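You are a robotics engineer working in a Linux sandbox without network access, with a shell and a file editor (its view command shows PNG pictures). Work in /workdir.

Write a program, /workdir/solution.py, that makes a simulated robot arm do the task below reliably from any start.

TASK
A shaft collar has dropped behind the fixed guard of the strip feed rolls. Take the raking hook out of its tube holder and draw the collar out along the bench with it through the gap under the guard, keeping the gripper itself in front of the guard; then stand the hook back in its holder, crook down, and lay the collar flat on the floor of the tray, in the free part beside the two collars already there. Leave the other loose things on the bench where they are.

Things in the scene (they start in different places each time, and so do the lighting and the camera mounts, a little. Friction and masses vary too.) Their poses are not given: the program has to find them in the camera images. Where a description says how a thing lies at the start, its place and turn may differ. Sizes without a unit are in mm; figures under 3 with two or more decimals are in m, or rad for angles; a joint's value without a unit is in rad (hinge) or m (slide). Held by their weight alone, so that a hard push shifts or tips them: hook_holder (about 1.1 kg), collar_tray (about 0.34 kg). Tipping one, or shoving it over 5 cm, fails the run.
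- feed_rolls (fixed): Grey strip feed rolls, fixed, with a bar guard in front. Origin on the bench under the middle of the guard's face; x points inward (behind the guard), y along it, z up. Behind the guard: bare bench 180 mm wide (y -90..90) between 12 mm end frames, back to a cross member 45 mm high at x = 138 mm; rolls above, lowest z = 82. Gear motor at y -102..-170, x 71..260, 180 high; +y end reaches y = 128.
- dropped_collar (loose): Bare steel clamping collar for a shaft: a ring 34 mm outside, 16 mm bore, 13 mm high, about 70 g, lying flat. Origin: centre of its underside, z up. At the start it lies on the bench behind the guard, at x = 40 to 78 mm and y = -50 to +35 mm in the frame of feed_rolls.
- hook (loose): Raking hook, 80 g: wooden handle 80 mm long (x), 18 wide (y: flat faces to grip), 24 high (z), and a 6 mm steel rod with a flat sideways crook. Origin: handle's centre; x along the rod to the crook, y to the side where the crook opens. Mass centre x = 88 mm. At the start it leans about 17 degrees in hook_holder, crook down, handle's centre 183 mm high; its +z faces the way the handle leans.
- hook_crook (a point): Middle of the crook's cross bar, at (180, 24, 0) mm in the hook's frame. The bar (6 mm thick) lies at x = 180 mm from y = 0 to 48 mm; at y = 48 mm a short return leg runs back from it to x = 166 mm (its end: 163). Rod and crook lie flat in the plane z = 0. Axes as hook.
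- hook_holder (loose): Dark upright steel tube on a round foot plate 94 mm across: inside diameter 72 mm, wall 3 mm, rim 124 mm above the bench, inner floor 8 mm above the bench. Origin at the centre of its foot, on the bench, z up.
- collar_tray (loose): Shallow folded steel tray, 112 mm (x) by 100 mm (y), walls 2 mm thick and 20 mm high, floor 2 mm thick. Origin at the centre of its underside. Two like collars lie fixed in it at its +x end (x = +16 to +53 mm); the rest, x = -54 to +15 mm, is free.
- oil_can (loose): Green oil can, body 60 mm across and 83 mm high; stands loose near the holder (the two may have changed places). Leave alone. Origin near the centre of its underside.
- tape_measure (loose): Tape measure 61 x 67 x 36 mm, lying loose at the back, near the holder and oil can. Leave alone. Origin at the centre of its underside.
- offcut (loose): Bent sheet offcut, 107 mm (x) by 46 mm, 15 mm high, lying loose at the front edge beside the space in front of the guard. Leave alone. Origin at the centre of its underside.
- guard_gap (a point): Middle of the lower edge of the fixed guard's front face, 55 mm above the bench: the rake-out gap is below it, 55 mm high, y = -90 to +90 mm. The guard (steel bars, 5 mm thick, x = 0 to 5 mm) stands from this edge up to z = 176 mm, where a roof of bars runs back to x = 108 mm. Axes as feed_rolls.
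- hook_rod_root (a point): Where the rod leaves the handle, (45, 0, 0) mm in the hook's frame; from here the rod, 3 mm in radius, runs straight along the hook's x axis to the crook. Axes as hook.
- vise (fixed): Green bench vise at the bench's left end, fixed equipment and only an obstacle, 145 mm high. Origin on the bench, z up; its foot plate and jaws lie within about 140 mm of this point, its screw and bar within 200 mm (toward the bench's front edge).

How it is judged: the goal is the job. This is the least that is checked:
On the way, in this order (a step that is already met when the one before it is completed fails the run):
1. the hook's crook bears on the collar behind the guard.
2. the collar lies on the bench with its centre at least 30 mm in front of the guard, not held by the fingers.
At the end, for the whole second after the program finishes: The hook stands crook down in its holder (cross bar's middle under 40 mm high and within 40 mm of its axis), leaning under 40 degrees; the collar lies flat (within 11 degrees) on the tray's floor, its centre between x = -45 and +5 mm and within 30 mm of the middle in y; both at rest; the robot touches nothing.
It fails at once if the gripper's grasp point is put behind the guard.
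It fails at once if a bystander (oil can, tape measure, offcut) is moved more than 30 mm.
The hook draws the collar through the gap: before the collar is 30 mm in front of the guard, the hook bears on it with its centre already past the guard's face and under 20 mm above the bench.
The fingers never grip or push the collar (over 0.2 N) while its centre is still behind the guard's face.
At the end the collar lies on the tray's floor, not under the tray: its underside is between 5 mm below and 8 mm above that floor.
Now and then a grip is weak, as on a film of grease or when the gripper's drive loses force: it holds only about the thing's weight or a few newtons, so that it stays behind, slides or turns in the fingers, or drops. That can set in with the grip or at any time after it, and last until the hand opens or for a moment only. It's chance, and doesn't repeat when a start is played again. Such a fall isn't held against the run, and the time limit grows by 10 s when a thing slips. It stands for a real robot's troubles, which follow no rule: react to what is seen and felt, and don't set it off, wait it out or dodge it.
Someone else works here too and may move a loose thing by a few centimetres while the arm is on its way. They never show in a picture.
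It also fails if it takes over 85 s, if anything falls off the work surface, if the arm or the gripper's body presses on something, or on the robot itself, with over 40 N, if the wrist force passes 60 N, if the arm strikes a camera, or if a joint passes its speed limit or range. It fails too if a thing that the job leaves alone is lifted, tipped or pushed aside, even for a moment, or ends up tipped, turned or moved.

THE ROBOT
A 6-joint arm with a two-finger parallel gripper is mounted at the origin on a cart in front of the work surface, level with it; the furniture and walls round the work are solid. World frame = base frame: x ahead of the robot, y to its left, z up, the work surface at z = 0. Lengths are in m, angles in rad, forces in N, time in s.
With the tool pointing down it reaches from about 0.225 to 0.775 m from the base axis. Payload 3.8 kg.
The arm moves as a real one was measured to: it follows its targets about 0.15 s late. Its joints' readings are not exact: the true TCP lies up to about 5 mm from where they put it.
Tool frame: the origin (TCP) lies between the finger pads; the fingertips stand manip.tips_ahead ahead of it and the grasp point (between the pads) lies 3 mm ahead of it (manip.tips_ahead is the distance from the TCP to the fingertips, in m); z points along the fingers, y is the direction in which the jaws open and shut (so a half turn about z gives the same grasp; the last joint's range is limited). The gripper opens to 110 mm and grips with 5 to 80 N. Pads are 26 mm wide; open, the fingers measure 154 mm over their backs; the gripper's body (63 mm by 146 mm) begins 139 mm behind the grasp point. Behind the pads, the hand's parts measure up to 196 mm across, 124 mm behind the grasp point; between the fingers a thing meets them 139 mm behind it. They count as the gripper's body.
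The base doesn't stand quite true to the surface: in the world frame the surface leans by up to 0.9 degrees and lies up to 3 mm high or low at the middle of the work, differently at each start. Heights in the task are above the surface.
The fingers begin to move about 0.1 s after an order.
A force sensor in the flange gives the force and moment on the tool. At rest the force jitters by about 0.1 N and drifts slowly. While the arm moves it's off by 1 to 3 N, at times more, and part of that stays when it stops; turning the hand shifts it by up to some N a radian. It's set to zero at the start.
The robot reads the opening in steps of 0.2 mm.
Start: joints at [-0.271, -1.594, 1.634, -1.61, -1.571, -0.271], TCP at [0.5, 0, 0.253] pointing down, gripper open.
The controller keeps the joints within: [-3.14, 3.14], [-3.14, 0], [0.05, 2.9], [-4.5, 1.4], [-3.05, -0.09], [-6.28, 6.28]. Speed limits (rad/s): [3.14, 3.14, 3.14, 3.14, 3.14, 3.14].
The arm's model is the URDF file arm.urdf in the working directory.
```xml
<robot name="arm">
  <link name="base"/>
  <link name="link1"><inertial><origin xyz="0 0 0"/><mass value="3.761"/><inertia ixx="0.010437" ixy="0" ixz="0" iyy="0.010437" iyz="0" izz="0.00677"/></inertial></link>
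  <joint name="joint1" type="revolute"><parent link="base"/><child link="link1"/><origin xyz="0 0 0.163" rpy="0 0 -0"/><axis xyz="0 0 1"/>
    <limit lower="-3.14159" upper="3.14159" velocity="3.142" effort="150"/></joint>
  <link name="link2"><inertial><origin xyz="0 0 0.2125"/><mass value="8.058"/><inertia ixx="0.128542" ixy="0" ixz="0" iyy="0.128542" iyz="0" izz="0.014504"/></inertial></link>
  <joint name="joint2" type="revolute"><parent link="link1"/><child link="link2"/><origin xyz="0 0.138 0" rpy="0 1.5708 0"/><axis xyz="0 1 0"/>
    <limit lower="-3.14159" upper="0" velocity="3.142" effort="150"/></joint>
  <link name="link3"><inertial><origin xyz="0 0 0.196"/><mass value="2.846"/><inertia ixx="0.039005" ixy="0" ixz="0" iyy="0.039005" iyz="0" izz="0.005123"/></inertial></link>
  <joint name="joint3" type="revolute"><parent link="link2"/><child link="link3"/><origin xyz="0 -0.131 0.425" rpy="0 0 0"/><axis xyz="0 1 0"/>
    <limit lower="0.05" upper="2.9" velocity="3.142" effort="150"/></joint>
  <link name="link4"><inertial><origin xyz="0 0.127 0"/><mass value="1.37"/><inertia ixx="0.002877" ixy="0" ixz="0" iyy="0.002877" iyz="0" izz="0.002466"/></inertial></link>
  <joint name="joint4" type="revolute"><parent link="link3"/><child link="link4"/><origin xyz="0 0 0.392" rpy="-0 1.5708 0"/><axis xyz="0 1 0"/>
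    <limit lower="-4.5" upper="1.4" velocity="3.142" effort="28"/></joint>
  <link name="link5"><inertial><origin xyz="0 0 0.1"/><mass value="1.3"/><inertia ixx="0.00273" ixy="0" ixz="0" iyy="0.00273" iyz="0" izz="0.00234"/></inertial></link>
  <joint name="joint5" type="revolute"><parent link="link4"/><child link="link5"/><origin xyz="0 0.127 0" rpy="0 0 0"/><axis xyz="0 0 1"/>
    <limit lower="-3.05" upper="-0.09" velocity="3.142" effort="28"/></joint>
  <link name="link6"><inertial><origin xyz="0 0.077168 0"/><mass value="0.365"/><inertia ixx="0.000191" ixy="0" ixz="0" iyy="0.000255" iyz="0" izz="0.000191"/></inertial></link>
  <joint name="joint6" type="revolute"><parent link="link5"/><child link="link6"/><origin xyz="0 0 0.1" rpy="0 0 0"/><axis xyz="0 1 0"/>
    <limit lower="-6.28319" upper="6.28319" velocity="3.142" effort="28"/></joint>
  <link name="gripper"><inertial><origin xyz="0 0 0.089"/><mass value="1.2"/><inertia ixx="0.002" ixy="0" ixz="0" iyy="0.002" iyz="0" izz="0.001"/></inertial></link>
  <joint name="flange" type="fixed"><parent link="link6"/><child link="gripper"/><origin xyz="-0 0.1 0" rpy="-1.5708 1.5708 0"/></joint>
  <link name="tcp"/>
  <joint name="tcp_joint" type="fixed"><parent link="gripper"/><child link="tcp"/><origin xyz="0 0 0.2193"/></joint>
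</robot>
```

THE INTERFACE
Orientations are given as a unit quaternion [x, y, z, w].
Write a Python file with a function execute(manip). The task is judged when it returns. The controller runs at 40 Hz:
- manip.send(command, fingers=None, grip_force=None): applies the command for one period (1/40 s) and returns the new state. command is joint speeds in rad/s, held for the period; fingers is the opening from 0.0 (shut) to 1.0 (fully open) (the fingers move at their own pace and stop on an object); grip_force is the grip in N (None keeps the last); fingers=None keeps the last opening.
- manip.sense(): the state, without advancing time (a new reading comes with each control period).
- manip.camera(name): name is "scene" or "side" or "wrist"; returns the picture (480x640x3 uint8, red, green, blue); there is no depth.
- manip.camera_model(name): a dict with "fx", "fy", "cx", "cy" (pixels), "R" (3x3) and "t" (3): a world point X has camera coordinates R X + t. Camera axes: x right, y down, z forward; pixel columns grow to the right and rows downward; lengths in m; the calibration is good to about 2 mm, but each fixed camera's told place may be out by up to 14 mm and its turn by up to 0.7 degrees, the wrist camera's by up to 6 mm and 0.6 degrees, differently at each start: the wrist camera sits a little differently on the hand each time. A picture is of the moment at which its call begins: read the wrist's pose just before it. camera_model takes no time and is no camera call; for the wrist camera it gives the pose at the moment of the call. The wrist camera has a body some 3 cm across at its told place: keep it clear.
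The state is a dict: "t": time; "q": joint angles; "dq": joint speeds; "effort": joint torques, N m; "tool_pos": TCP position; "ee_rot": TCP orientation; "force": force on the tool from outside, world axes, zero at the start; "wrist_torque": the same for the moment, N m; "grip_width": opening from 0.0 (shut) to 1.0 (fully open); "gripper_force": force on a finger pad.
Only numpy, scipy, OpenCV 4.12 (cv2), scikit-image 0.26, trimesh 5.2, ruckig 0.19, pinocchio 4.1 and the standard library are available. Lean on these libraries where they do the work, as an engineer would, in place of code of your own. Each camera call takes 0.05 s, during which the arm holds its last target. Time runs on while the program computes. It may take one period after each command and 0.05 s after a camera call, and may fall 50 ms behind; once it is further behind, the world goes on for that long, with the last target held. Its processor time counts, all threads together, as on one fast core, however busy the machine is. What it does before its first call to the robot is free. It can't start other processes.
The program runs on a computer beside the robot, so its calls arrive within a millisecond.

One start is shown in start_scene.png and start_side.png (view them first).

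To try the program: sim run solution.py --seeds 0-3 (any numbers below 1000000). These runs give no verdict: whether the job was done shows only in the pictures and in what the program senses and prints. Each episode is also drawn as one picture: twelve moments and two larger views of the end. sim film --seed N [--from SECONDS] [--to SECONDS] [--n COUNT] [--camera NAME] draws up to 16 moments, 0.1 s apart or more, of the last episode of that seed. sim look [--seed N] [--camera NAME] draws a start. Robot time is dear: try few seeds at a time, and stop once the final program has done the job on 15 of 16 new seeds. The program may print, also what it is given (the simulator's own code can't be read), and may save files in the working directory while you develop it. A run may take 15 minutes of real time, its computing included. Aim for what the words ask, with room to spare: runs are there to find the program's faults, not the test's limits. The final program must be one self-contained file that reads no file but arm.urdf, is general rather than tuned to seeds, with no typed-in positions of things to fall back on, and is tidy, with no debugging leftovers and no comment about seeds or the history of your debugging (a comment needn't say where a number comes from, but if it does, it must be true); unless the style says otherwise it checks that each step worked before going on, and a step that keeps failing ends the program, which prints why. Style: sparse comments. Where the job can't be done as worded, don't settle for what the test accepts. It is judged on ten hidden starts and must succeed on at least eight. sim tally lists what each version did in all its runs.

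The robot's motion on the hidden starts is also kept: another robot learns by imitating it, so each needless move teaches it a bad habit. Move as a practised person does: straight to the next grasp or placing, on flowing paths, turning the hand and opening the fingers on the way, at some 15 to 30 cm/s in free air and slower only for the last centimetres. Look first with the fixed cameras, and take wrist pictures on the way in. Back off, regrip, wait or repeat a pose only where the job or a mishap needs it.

View /workdir/start_scene.png

View /workdir/start_side.png

```bash
cd /workdir; ls -la; sim --help; nproc; cat arm.urdf | tail -20
```

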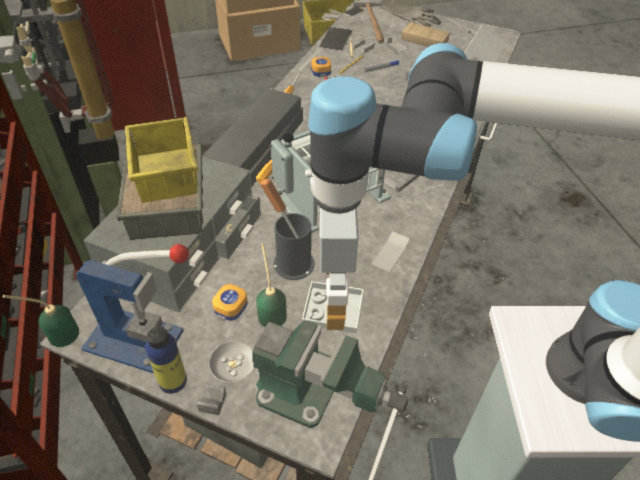

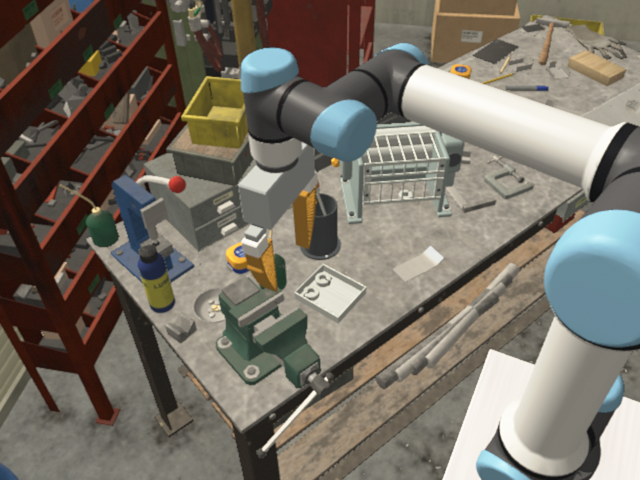

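```text
total 932
drwxr-xr-x  3 agent agent   4096 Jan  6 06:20 .
drwxr-xr-x 23 root  root    4096 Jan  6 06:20 ..
-rw-r--r--  1 agent agent   2853 Jan  1  1970 arm.urdf
drwxr-xr-x  2 agent agent   4096 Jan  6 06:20 pics
-rw-r--r--  1 agent agent 482882 Jan  1  1970 start_scene.png
-rw-r--r--  1 agent agent 453094 Jan  1  1970 start_side.png
usage: sim [-h] {run,look,film,tally} ...

positional arguments:
  {run,look,film,tally}

options:
  -h, --help            show this help message and exit
4
  <link name="link2"><inertial><origin xyz="0 0 0.2125"/><mass value="8.058"/><inertia ixx="0.128542" ixy="0" ixz="0" iyy="0.128542" iyz="0" izz="0.014504"/></inertial></link>
  <joint name="joint2" type="revolute"><parent link="link1"/><child link="link2"/><origin xyz="0 0.138 0" rpy="0 1.5708 0"/><axis xyz="0 1 0"/>
    <limit lower="-3.14159" upper="0" velocity="3.142" effort="150"/></joint>
  <link name="link3"><inertial><origin xyz="0 0 0.196"/><mass value="2.846"/><inertia ixx="0.039005" ixy="0" ixz="0" iyy="0.039005" iyz="0" izz="0.005123"/></inertial></link>
  <joint name="joint3" type="revolute"><parent link="link2"/><child link="link3"/><origin xyz="0 -0.131 0.425" rpy="0 0 0"/><axis xyz="0 1 0"/>
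    <limit lower="0.05" upper="2.9" velocity="3.142" effort="150"/></joint>
  <link name="link4"><inertial><origin xyz="0 0.127 0"/><mass value="1.37"/><inertia ixx="0.002877" ixy="0" ixz="0" iyy="0.002877" iyz="0" izz="0.002466"/></inertial></link>
  <joint name="joint4" type="revolute"><parent link="link3"/><child link="link4"/><origin xyz="0 0 0.392" rpy="-0 1.5708 0"/><axis xyz="0 1 0"/>
    <limit lower="-4.5" upper="1.4" velocity="3.142" effort="28"/></joint>
  <link name="link5"><inertial><origin xyz="0 0 0.1"/><mass value="1.3"/><inertia ixx="0.00273" ixy="0" ixz="0" iyy="0.00273" iyz="0" izz="0.00234"/></inertial></link>
  <joint name="joint5" type="revolute"><parent link="link4"/><child link="link5"/><origin xyz="0 0.127 0" rpy="0 0 0"/><axis xyz="0 0 1"/>
    <limit lower="-3.05" upper="-0.09" velocity="3.142" effort="28"/></joint>
  <link name="link6"><inertial><origin xyz="0 0.077168 0"/><mass value="0.365"/><inertia ixx="0.000191" ixy="0" ixz="0" iyy="0.000255" iyz="0" izz="0.000191"/></inertial></link>
  <joint name="joint6" type="revolute"><parent link="link5"/><child link="link6"/><origin xyz="0 0 0.1" rpy="0 0 0"/><axis xyz="0 1 0"/>
    <limit lower="-6.28319" upper="6.28319" velocity="3.142" effort="28"/></joint>
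  <link name="gripper"><inertial><origin xyz="0 0 0.089"/><mass value="1.2"/><inertia ixx="0.002" ixy="0" ixz="0" iyy="0.002" iyz="0" izz="0.001"/></inertial></link>
  <joint name="flange" type="fixed"><parent link="link6"/><child link="gripper"/><origin xyz="-0 0.1 0" rpy="-1.5708 1.5708 0"/></joint>
  <link name="tcp"/>
  <joint name="tcp_joint" type="fixed"><parent link="gripper"/><child link="tcp"/><origin xyz="0 0 0.2193"/></joint>
</robot>
```

```bash
cd /workdir; sim run --help; sim look --help; sim film --help; sim tally; ls pics; for s in 0 1 2 3; do sim look --seed $s; done; sim look --seed 0 --camera wrist
```

```text
usage: sim run [-h] [--seeds SEEDS] [--film] program

positional arguments:
  program

options:
  -h, --help     show this help message and exit
  --seeds SEEDS
  --film
usage: sim look [-h] [--seed SEED] [--camera CAMERA]

options:
  -h, --help       show this help message and exit
  --seed SEED
  --camera CAMERA
usage: sim film [-h] [--seed SEED] [--from START] [--to STOP] [--n N]
                [--camera CAMERA]

options:
  -h, --help       show this help message and exit
  --seed SEED
  --from START
  --to STOP
  --n N
  --camera CAMERA
no runs yet
picture: /workdir/pics/look_1.png
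picture: /workdir/pics/look_2.png
picture: /workdir/pics/look_3.png
picture: /workdir/pics/look_4.png
picture: /workdir/pics/look_5.png
```

View /workdir/pics/look_1.png

View /workdir/pics/look_2.png

View /workdir/pics/look_5.png

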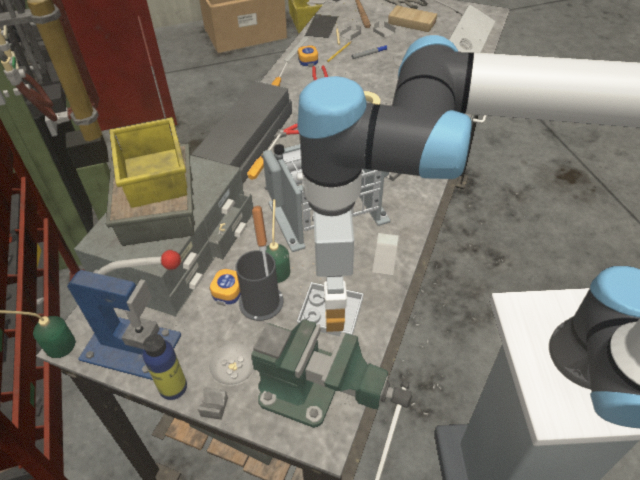

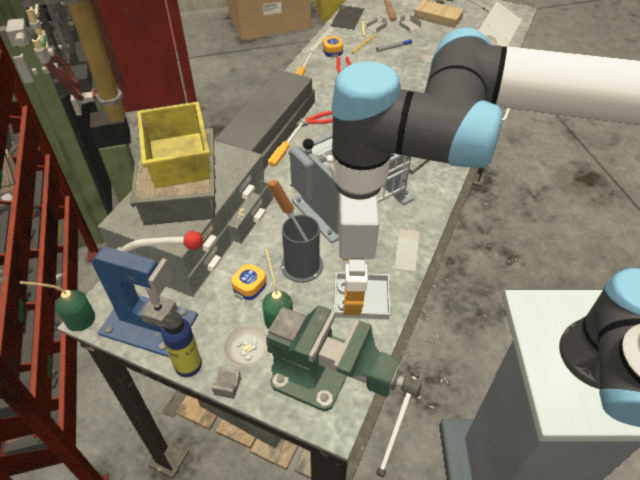

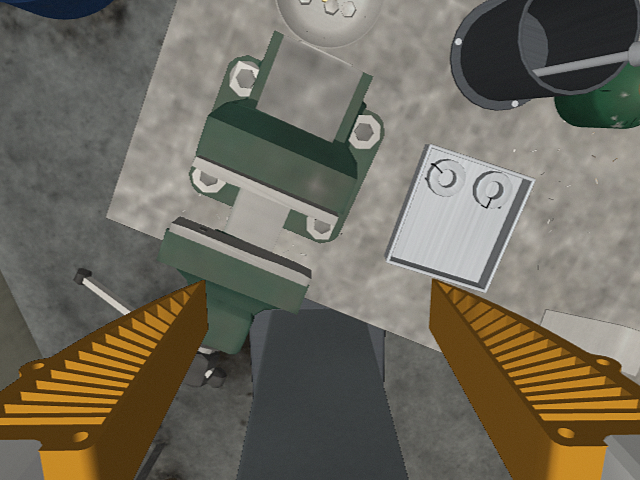

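```bash
cd /workdir; mkdir -p dev data; cat > dev/probe.py <<'E'
import numpy as np, pickle, time, os
def execute(manip):
    s=manip.sense(); print(s, manip.tips_ahead, [a for a in dir(manip) if a[0]!='_'])
    d={'s':s}
    for c in ('scene','side','wrist'):
        m=manip.camera_model(c); d[c]=(m,manip.camera(c))
        R=np.array(m['R']);print(c,m,-R.T@np.array(m['t']))
    n=len([f for f in os.listdir('/workdir/data') if f.startswith('start')])
    pickle.dump(d,open('/workdir/data/start_%d.pkl'%time.time_ns(),'wb'))
E
sim run dev/probe.py --seeds 0-1; ls data
```

```text
seed 0: ran (1.45 s)
  peaks (forces smoothed over 0.04 s; joint_speed as a share of its limit): {'wrist_N': 0.03, 'joint_speed': 0.0}
  printed:
    {'t': 0.0, 'q': array([-0.27132 , -1.594308,  1.633836, -1.610292, -1.5708  , -0.271344]), 'dq': array([ 5.34770333e-04, -1.21291954e-04, -2.84350617e-04, -9.96072994e-04,
           -7.57385005e-04, -7.40048444e-05]), 'effort': array([-2.10340082e-01, -2.33478576e+01, -2.45461559e+01, -2.82643755e+00,
           -2.20577225e-02,  1.03654711e-02]), 'tool_pos': array([4.99982805e-01, 1.81086495e-06, 2.53088362e-01]), 'ee_rot': array([-1.20000297e-05,  1.00000000e+00,  2.56262204e-06, -1.60642925e-05]), 'force': array([0., 0., 0.]), 'wrist_torque': array([-2.84338169e-05, -4.00072888e-04,  2.42008251e-04]), 'gripper_force': 0.0, 'grip_width': 1.0005067873303168} 0.022 ['PlanningError', 'camera', 'camera_model', 'send', 'sense', 'tips_ahead']
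    scene {'fx': 571.0562517065016, 'fy': 571.0562517065016, 'cx': 317.76376527080697, 'cy': 241.78441799442396, 'R': array([[-0.99840657,  0.05570143, -0.00903731],
           [ 0.0482077 ,  0.75867988, -0.6496775 ],
           [-0.02933154, -0.64907795, -0.76015622]]), 't': array([0.51194061, 0.22242545, 1.11585103])} [0.53313188 0.52700876 0.99735247]
    side {'fx': 646.5747076725941, 'fy': 646.5747076725941, 'cx': 319.050934646272, 'cy': 231.88490306891896, 'R': array([[-0.89462728, -0.44669084, -0.01045598],
           [-0.29779548,  0.61354074, -0.73135875],
           [ 0.33310643, -0.65117974, -0.68191279]]), 't': array([0.36833431, 0.37166316, 1.0996696 ])} [0.07389452 0.65258364 1.02554917]
    wrist {'fx': 474.7105119385244, 'fy': 474.7105119385244, 'cx': 317.10280158620066, 'cy': 243.61976357350895, 'R': array([[ 4.97136397e-04, -9.99999828e-01,  3.10272513e-04],
           [-9.66848922e-01, -4.01428151e-04,  2.55348781e-01],
           [-2.55348613e-01, -4.26929817e-04, -9.66848956e-01]]), 't': array([-0.00105407,  0.45082081,  0.58674016])} [ 0.58569943 -0.0006226   0.45217289]
seed 1: ran (1.45 s)
  peaks (forces smoothed over 0.04 s; joint_speed as a share of its limit): {'wrist_N': 0.02, 'joint_speed': 0.0}
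  printed:
    {'t': 0.0, 'q': array([-0.271296, -1.594284,  1.6338  , -1.610316, -1.570788, -0.271284]), 'dq': array([-0.00011301,  0.0001881 , -0.00091287,  0.00021583,  0.00092564,
            0.00059338]), 'effort': array([-7.49828624e-02, -2.29852088e+01, -2.45657899e+01, -2.84679406e+00,
            3.81777186e-02,  2.40097603e-02]), 'tool_pos': array([5.00004910e-01, 1.16390643e-05, 2.53096902e-01]), 'ee_rot': array([5.99999235e-06, 1.00000000e+00, 3.51896278e-06, 2.88511493e-06]), 'force': array([0., 0., 0.]), 'wrist_torque': array([0.00463707, 0.0030912 , 0.0017473 ]), 'gripper_force': 0.0, 'grip_width': 1.0005067873303168} 0.022 ['PlanningError', 'camera', 'camera_model', 'send', 'sense', 'tips_ahead']
    scene {'fx': 571.0562517065016, 'fy': 571.0562517065016, 'cx': 317.76376527080697, 'cy': 241.78441799442396, 'R': array([[-0.9999543 , -0.00289794,  0.00911095],
           [-0.00811139,  0.76158885, -0.64800974],
           [-0.0050609 , -0.64805402, -0.76157755]]), 't': array([0.55734979, 0.21712911, 1.11192451])} [0.56471288 0.55683921 0.98244054]
    side {'fx': 646.5747076725941, 'fy': 646.5747076725941, 'cx': 319.050934646272, 'cy': 231.88490306891896, 'R': array([[-0.90439402, -0.42658989,  0.00961892],
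           [-0.2997578 ,  0.61913694, -0.72582003],
           [ 0.30367206, -0.65931064, -0.68781739]]), 't': array([0.36852462, 0.37680721, 1.12574962])} [0.10438366 0.66613232 1.04425958]
    wrist {'fx': 474.7105119385244, 'fy': 474.7105119385244, 'cx': 317.10280158620066, 'cy': 243.61976357350895, 'R': array([[ 4.97234814e-04, -9.99999828e-01,  3.10232528e-04],
           [-9.66848859e-01, -4.01533409e-04,  2.55349021e-01],
           [-2.55348853e-01, -4.26916389e-04, -9.66848893e-01]]), 't': array([-0.00105272,  0.45082036,  0.58674198])} [ 0.58569957 -0.00062121  0.45217462]
2 run
start_1799216538458719688.pkl
start_1799216539317921879.pkl
```

```bash
cd /workdir; cat > dev/ortho.py <<'E'
import numpy as np, cv2, pickle, glob
def ortho(m,img,z=0,x0=0.25,x1=0.95,y0=-0.5,y1=0.35,res=0.001):
    xs=np.arange(x1,x0,-res); ys=np.arange(y1,y0,-res)
    X,Y=np.meshgrid(xs,ys,indexing='ij'); P=np.stack([X,Y,X*0+z],-1)@m['R'].T+m['t']
    u=(P[...,0]/P[...,2]*m['fx']+m['cx']).astype('f4'); v=(P[...,1]/P[...,2]*m['fy']+m['cy']).astype('f4')
    o=cv2.remap(img,u,v,cv2.INTER_CUBIC)[...,::-1].copy()
    for x in np.arange(0.3,x1,0.1):
        for y in np.arange(-0.4,y1,0.1):
            p=(int((y1-y)/res),int((x1-x)/res)); cv2.circle(o,p,2,(0,0,255),-1); cv2.putText(o,'%.1f,%.1f'%(x,y),p,0,0.35,(0,255,255))
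    return o
if __name__=='__main__':
    rows=[]
    for f in sorted(glob.glob('data/start*')):
        d=pickle.load(open(f,'rb')); rows.append(np.hstack([ortho(*d[c]) for c in('scene','side')]))
    cv2.imwrite('pics/o.png',np.vstack(rows))
E
python dev/ortho.py
for s in 2 3 4 5 6 7 8 9 10 11 12 13; do for c in scene side wrist; do p=$(sim look --seed $s --camera $c | awk '{print $2}'); mv $p data/look_${s}_$c.png; done; done
python -c "
import cv2,numpy as np
for c,sl in (('scene',np.s_[100:400,150:470]),('side',np.s_[80:380,190:510])):
  ims=[cv2.resize(cv2.imread(f'data/look_{s}_{c}.png')[sl],None,fx=1.5,fy=1.5,interpolation=cv2.INTER_CUBIC) for s in range(2,14)]
  cv2.imwrite(f'pics/m_{c}.png',np.vstack([np.hstack(ims[i:i+4]) for i in (0,4,8)]))
ims=[cv2.resize(cv2.imread(f'data/look_{s}_wrist.png'),None,fx=.75,fy=.75,interpolation=cv2.INTER_AREA) for s in range(2,14)]
cv2.imwrite(f'pics/m_wrist.png',np.vstack([np.hstack(ims[i:i+4]) for i in (0,4,8)]))
"
```

View /workdir/pics/o.png

View /workdir/pics/m_scene.png

View /workdir/pics/m_side.png

View /workdir/pics/m_wrist.png

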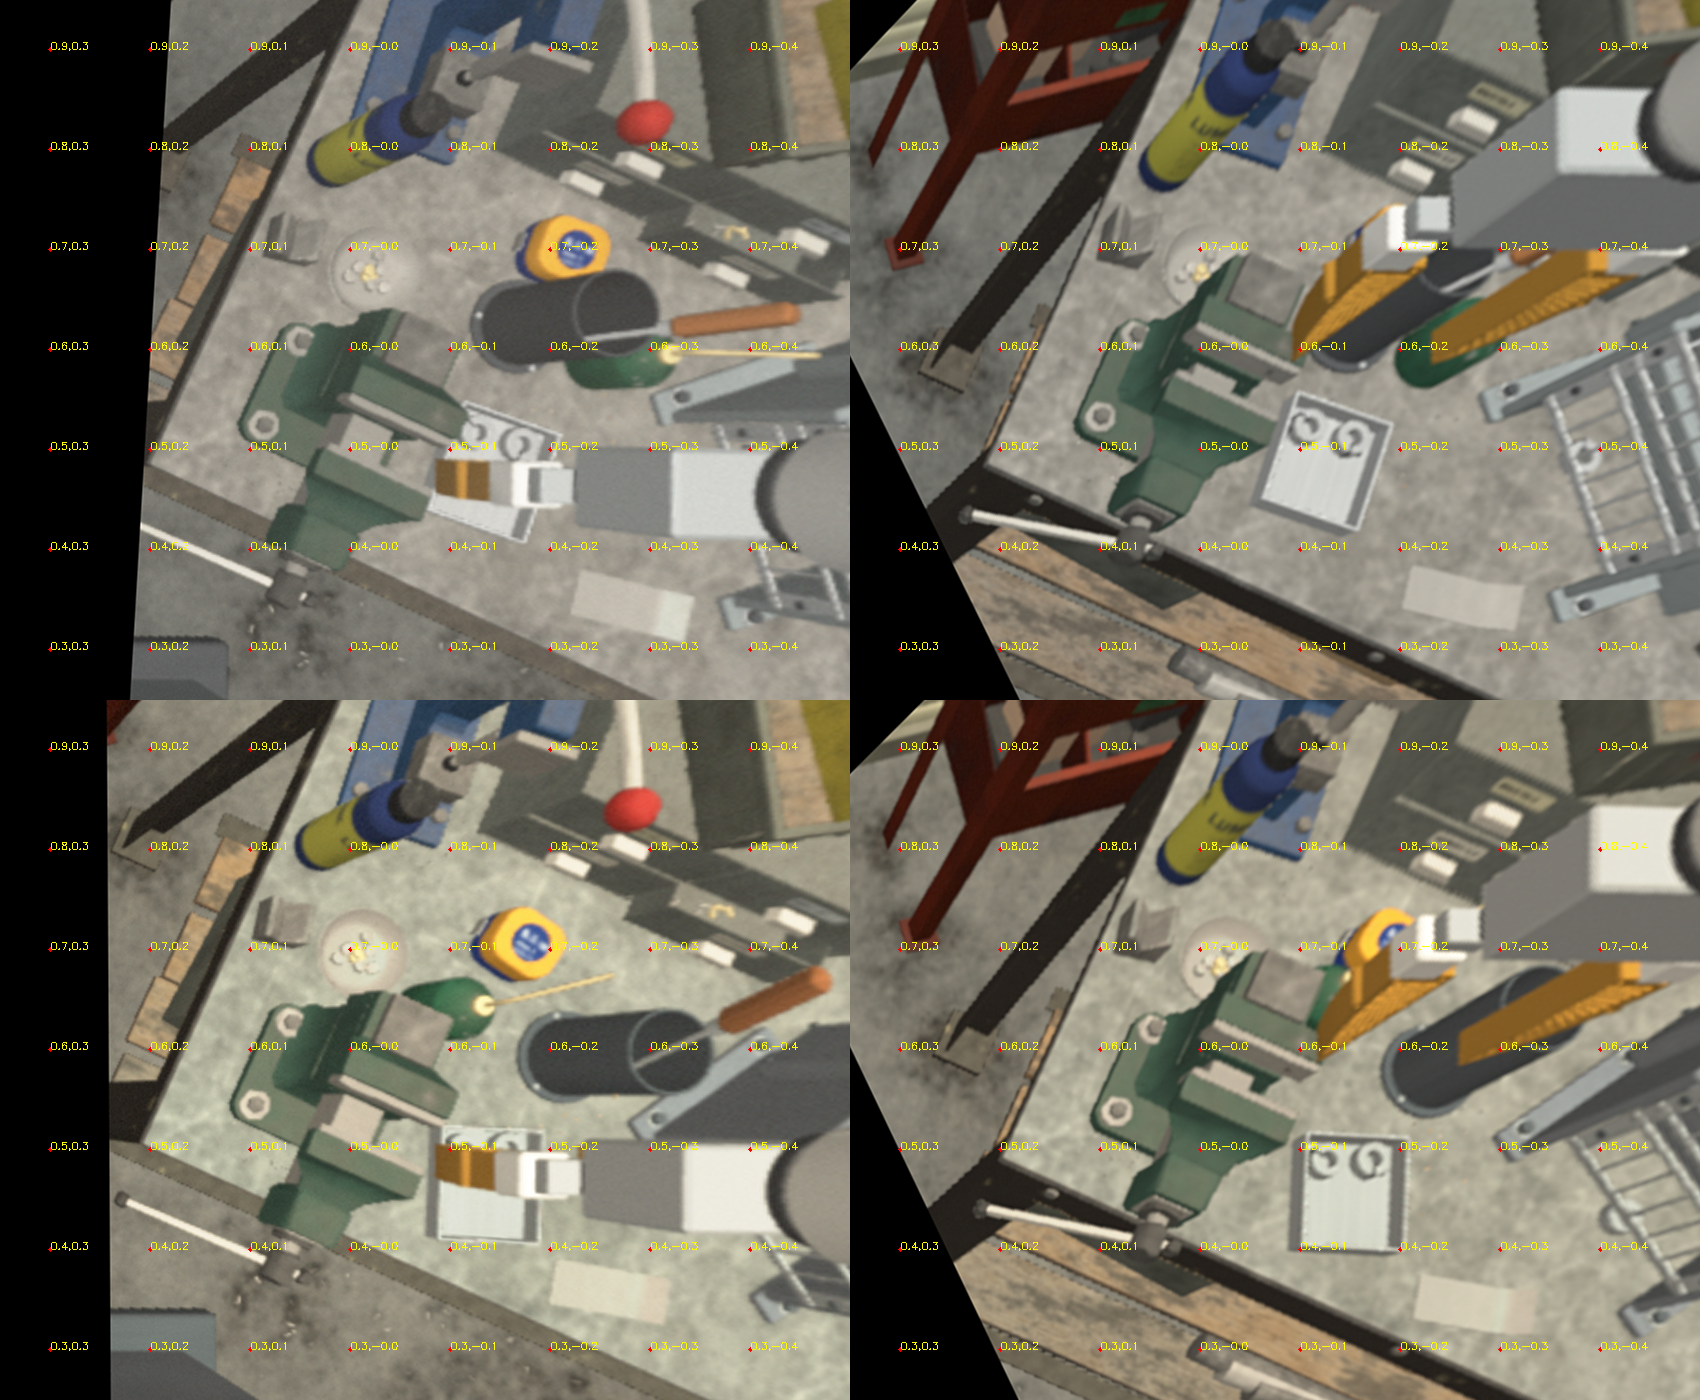

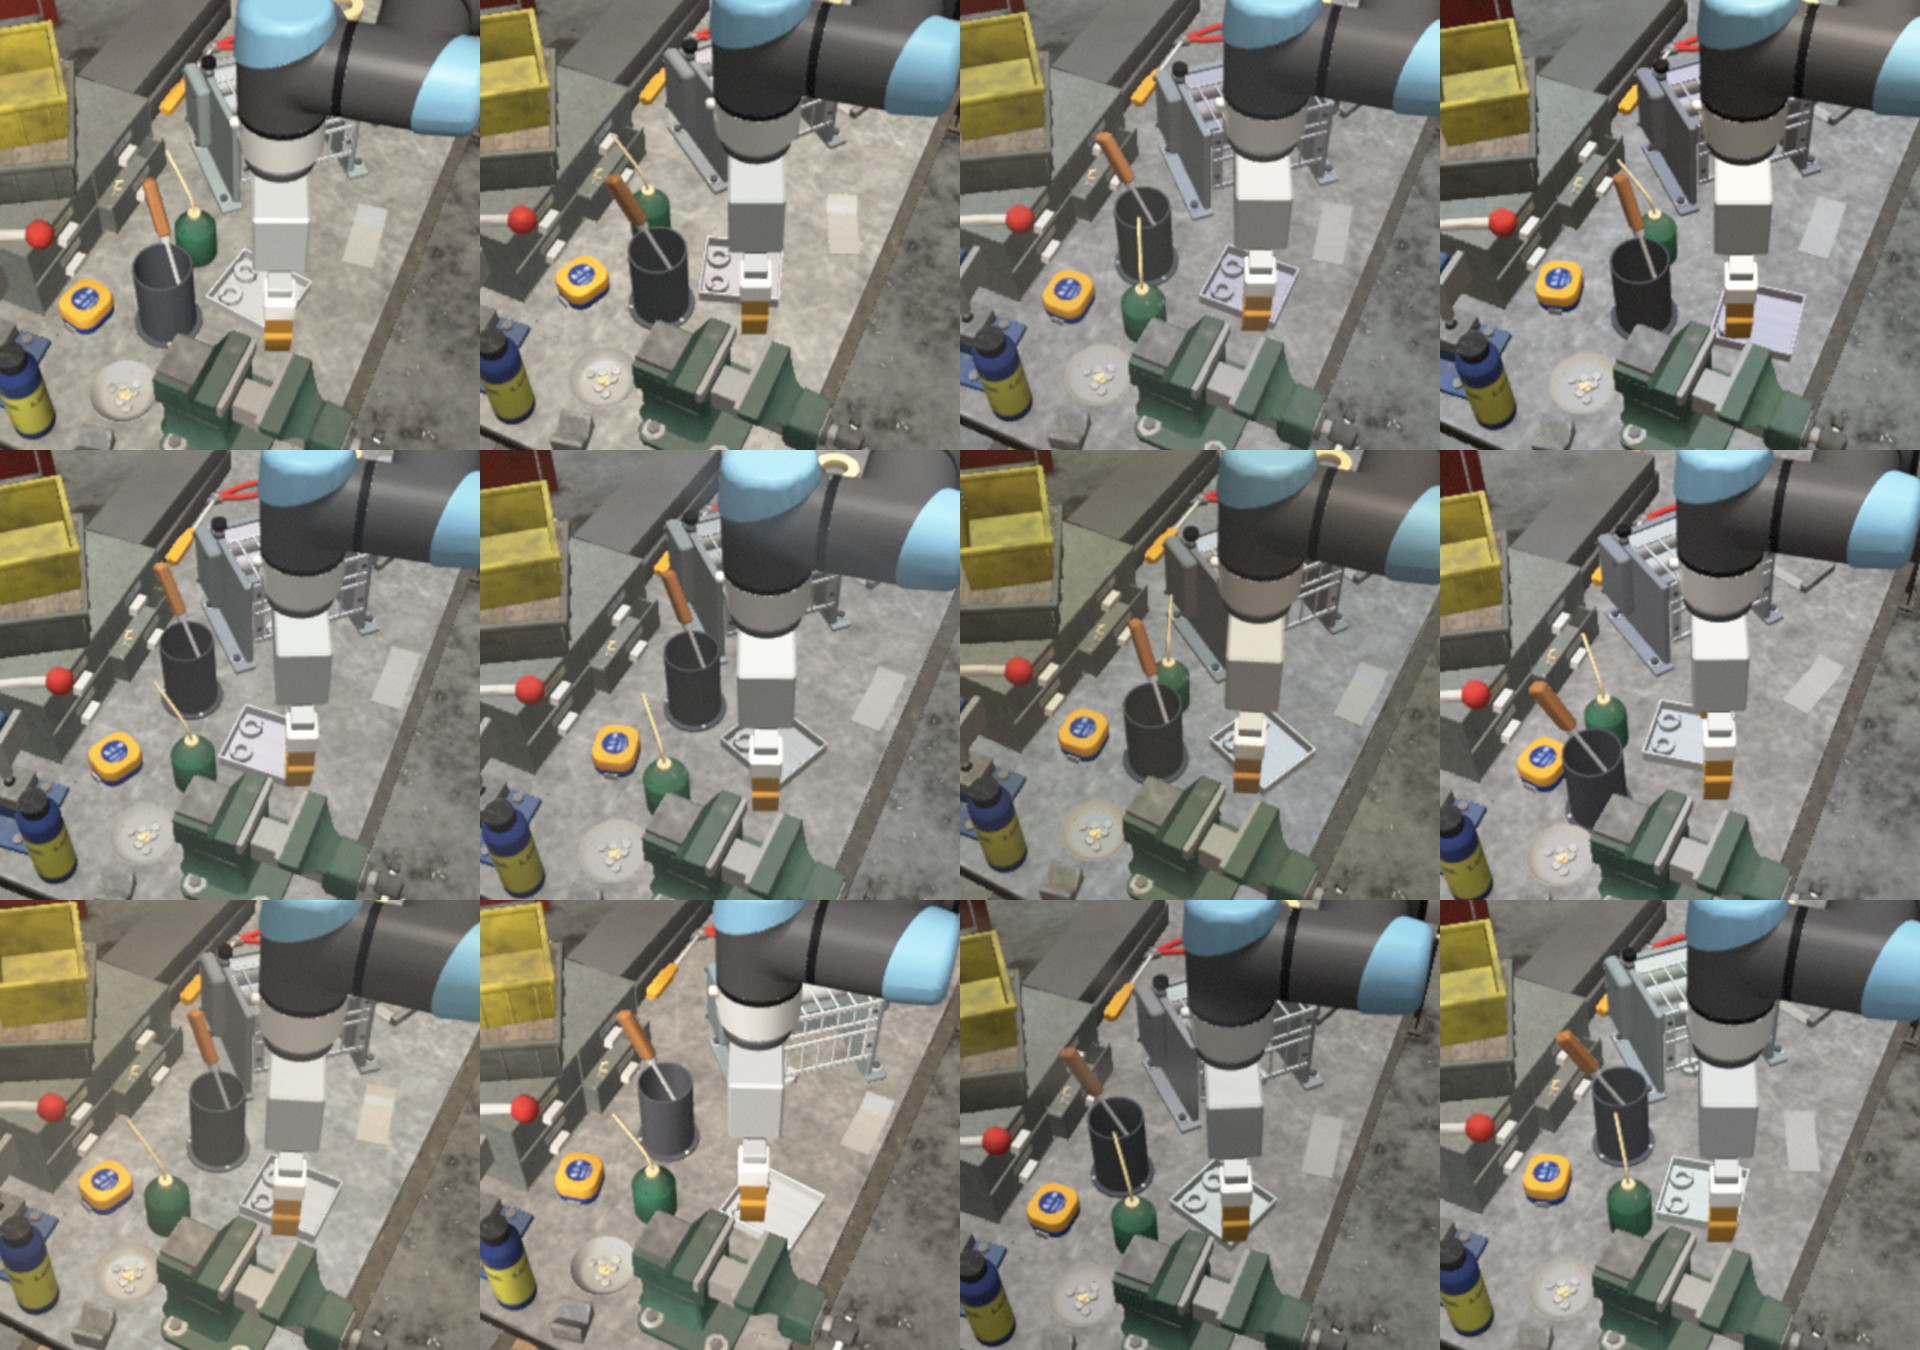

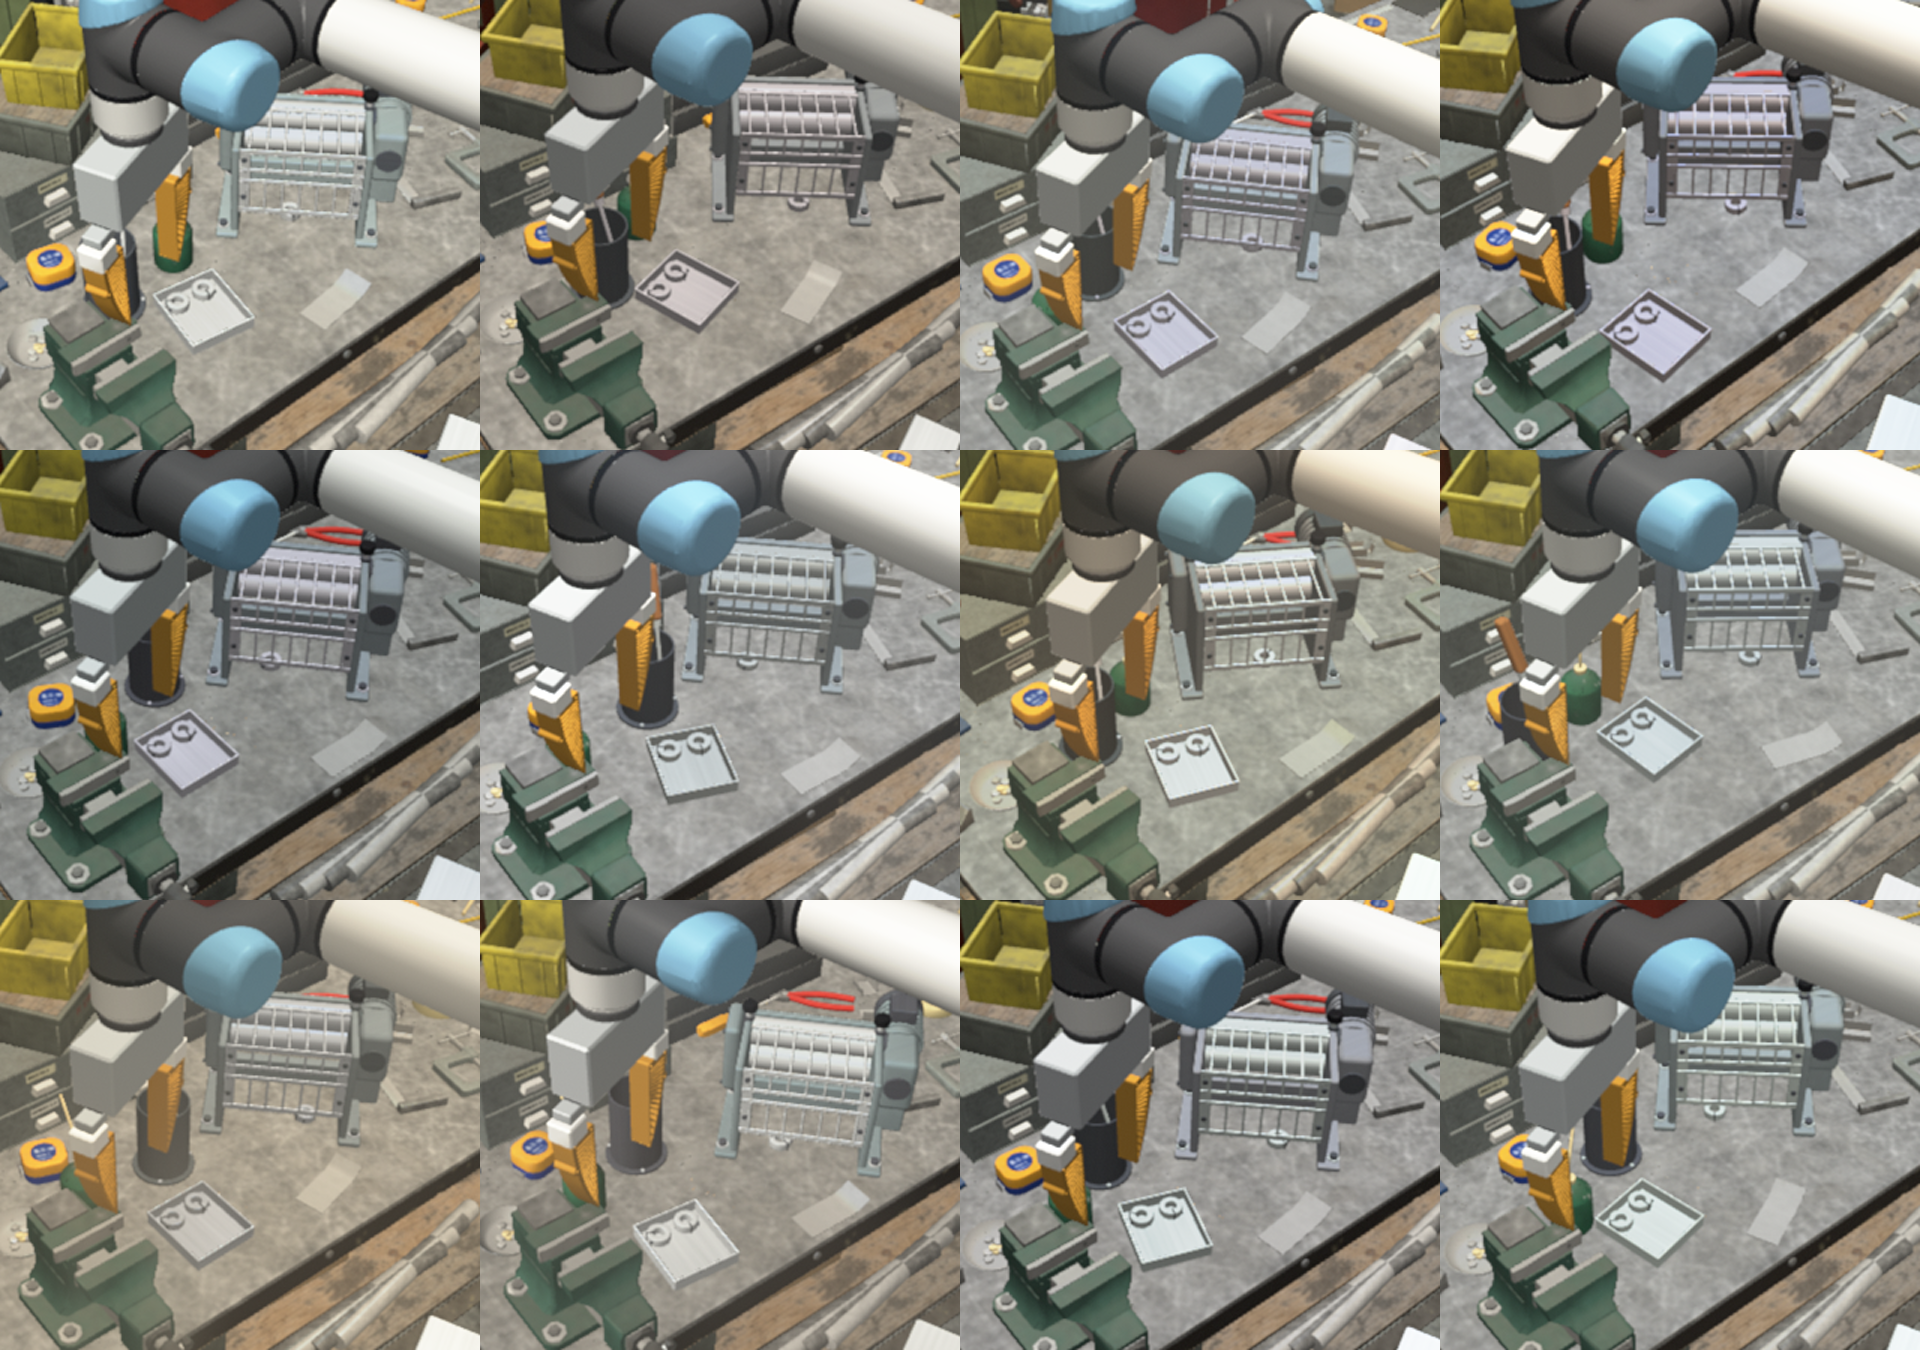

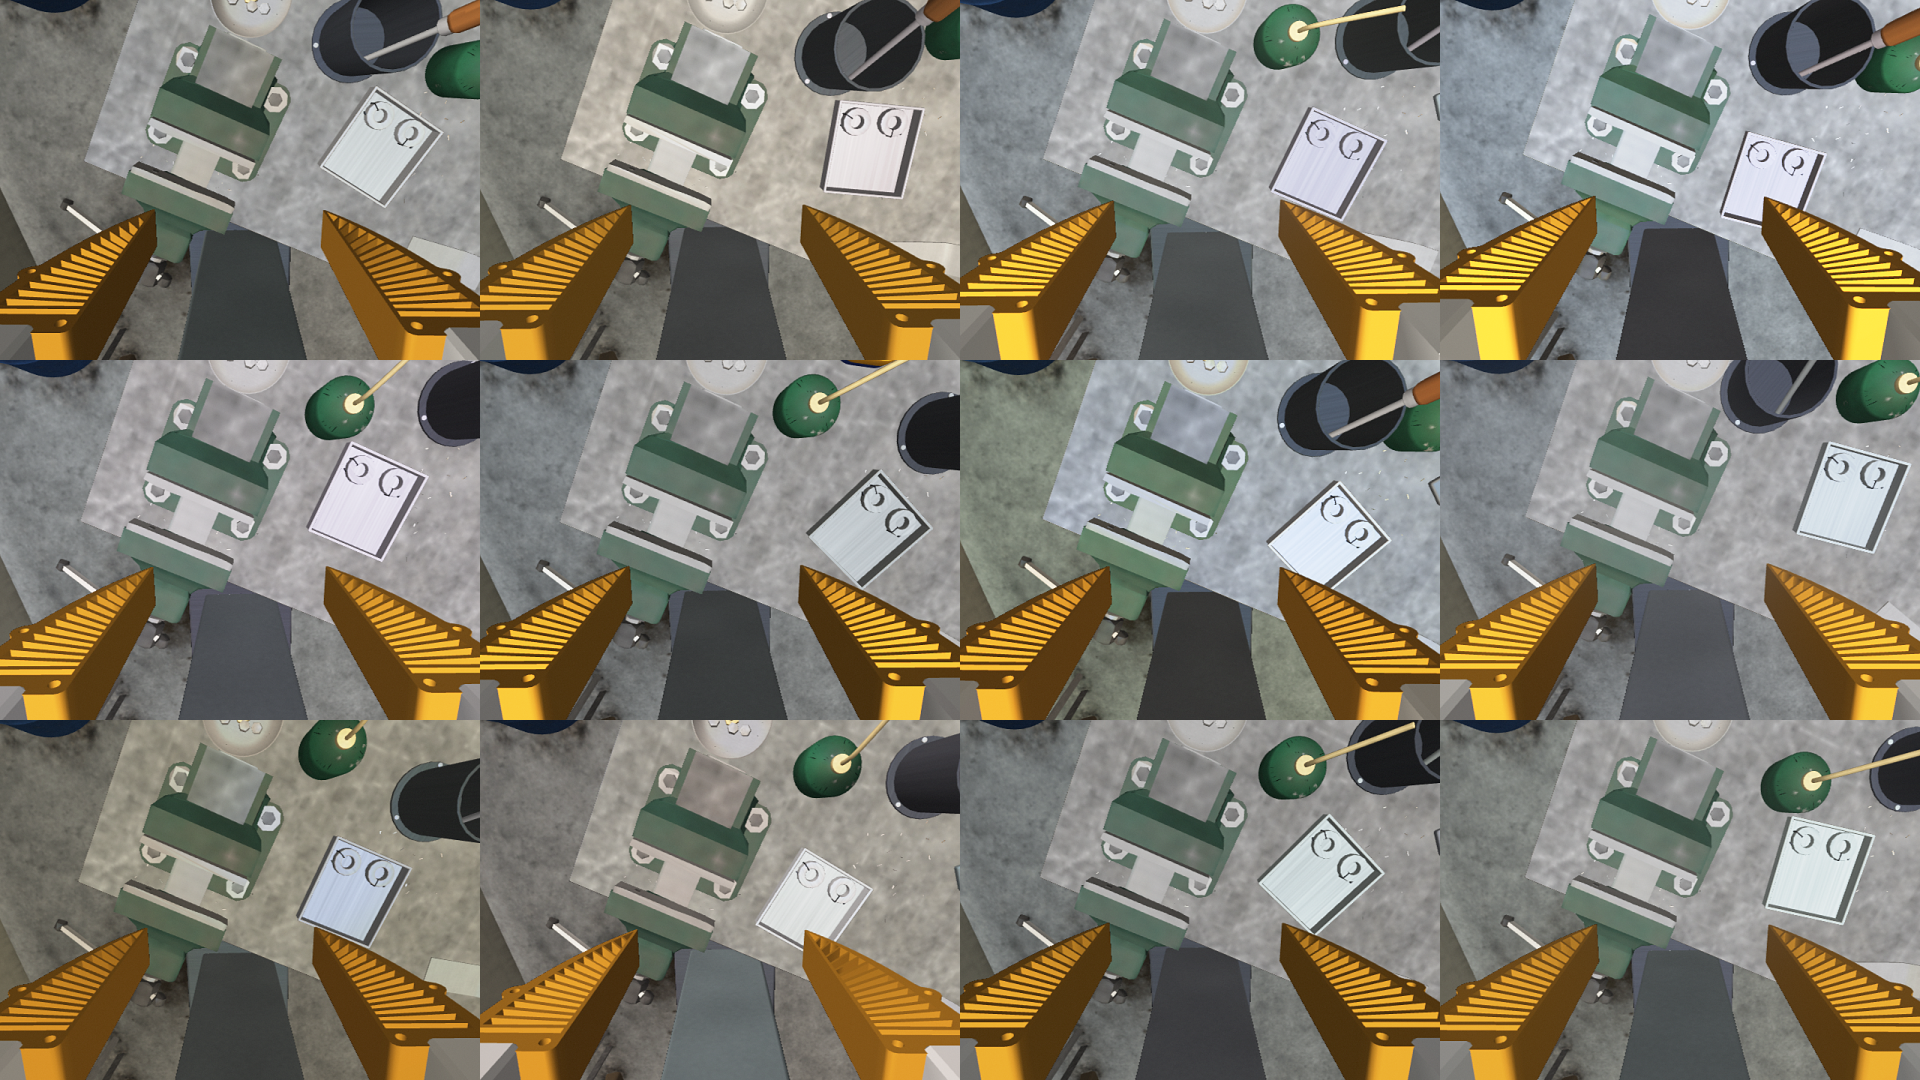

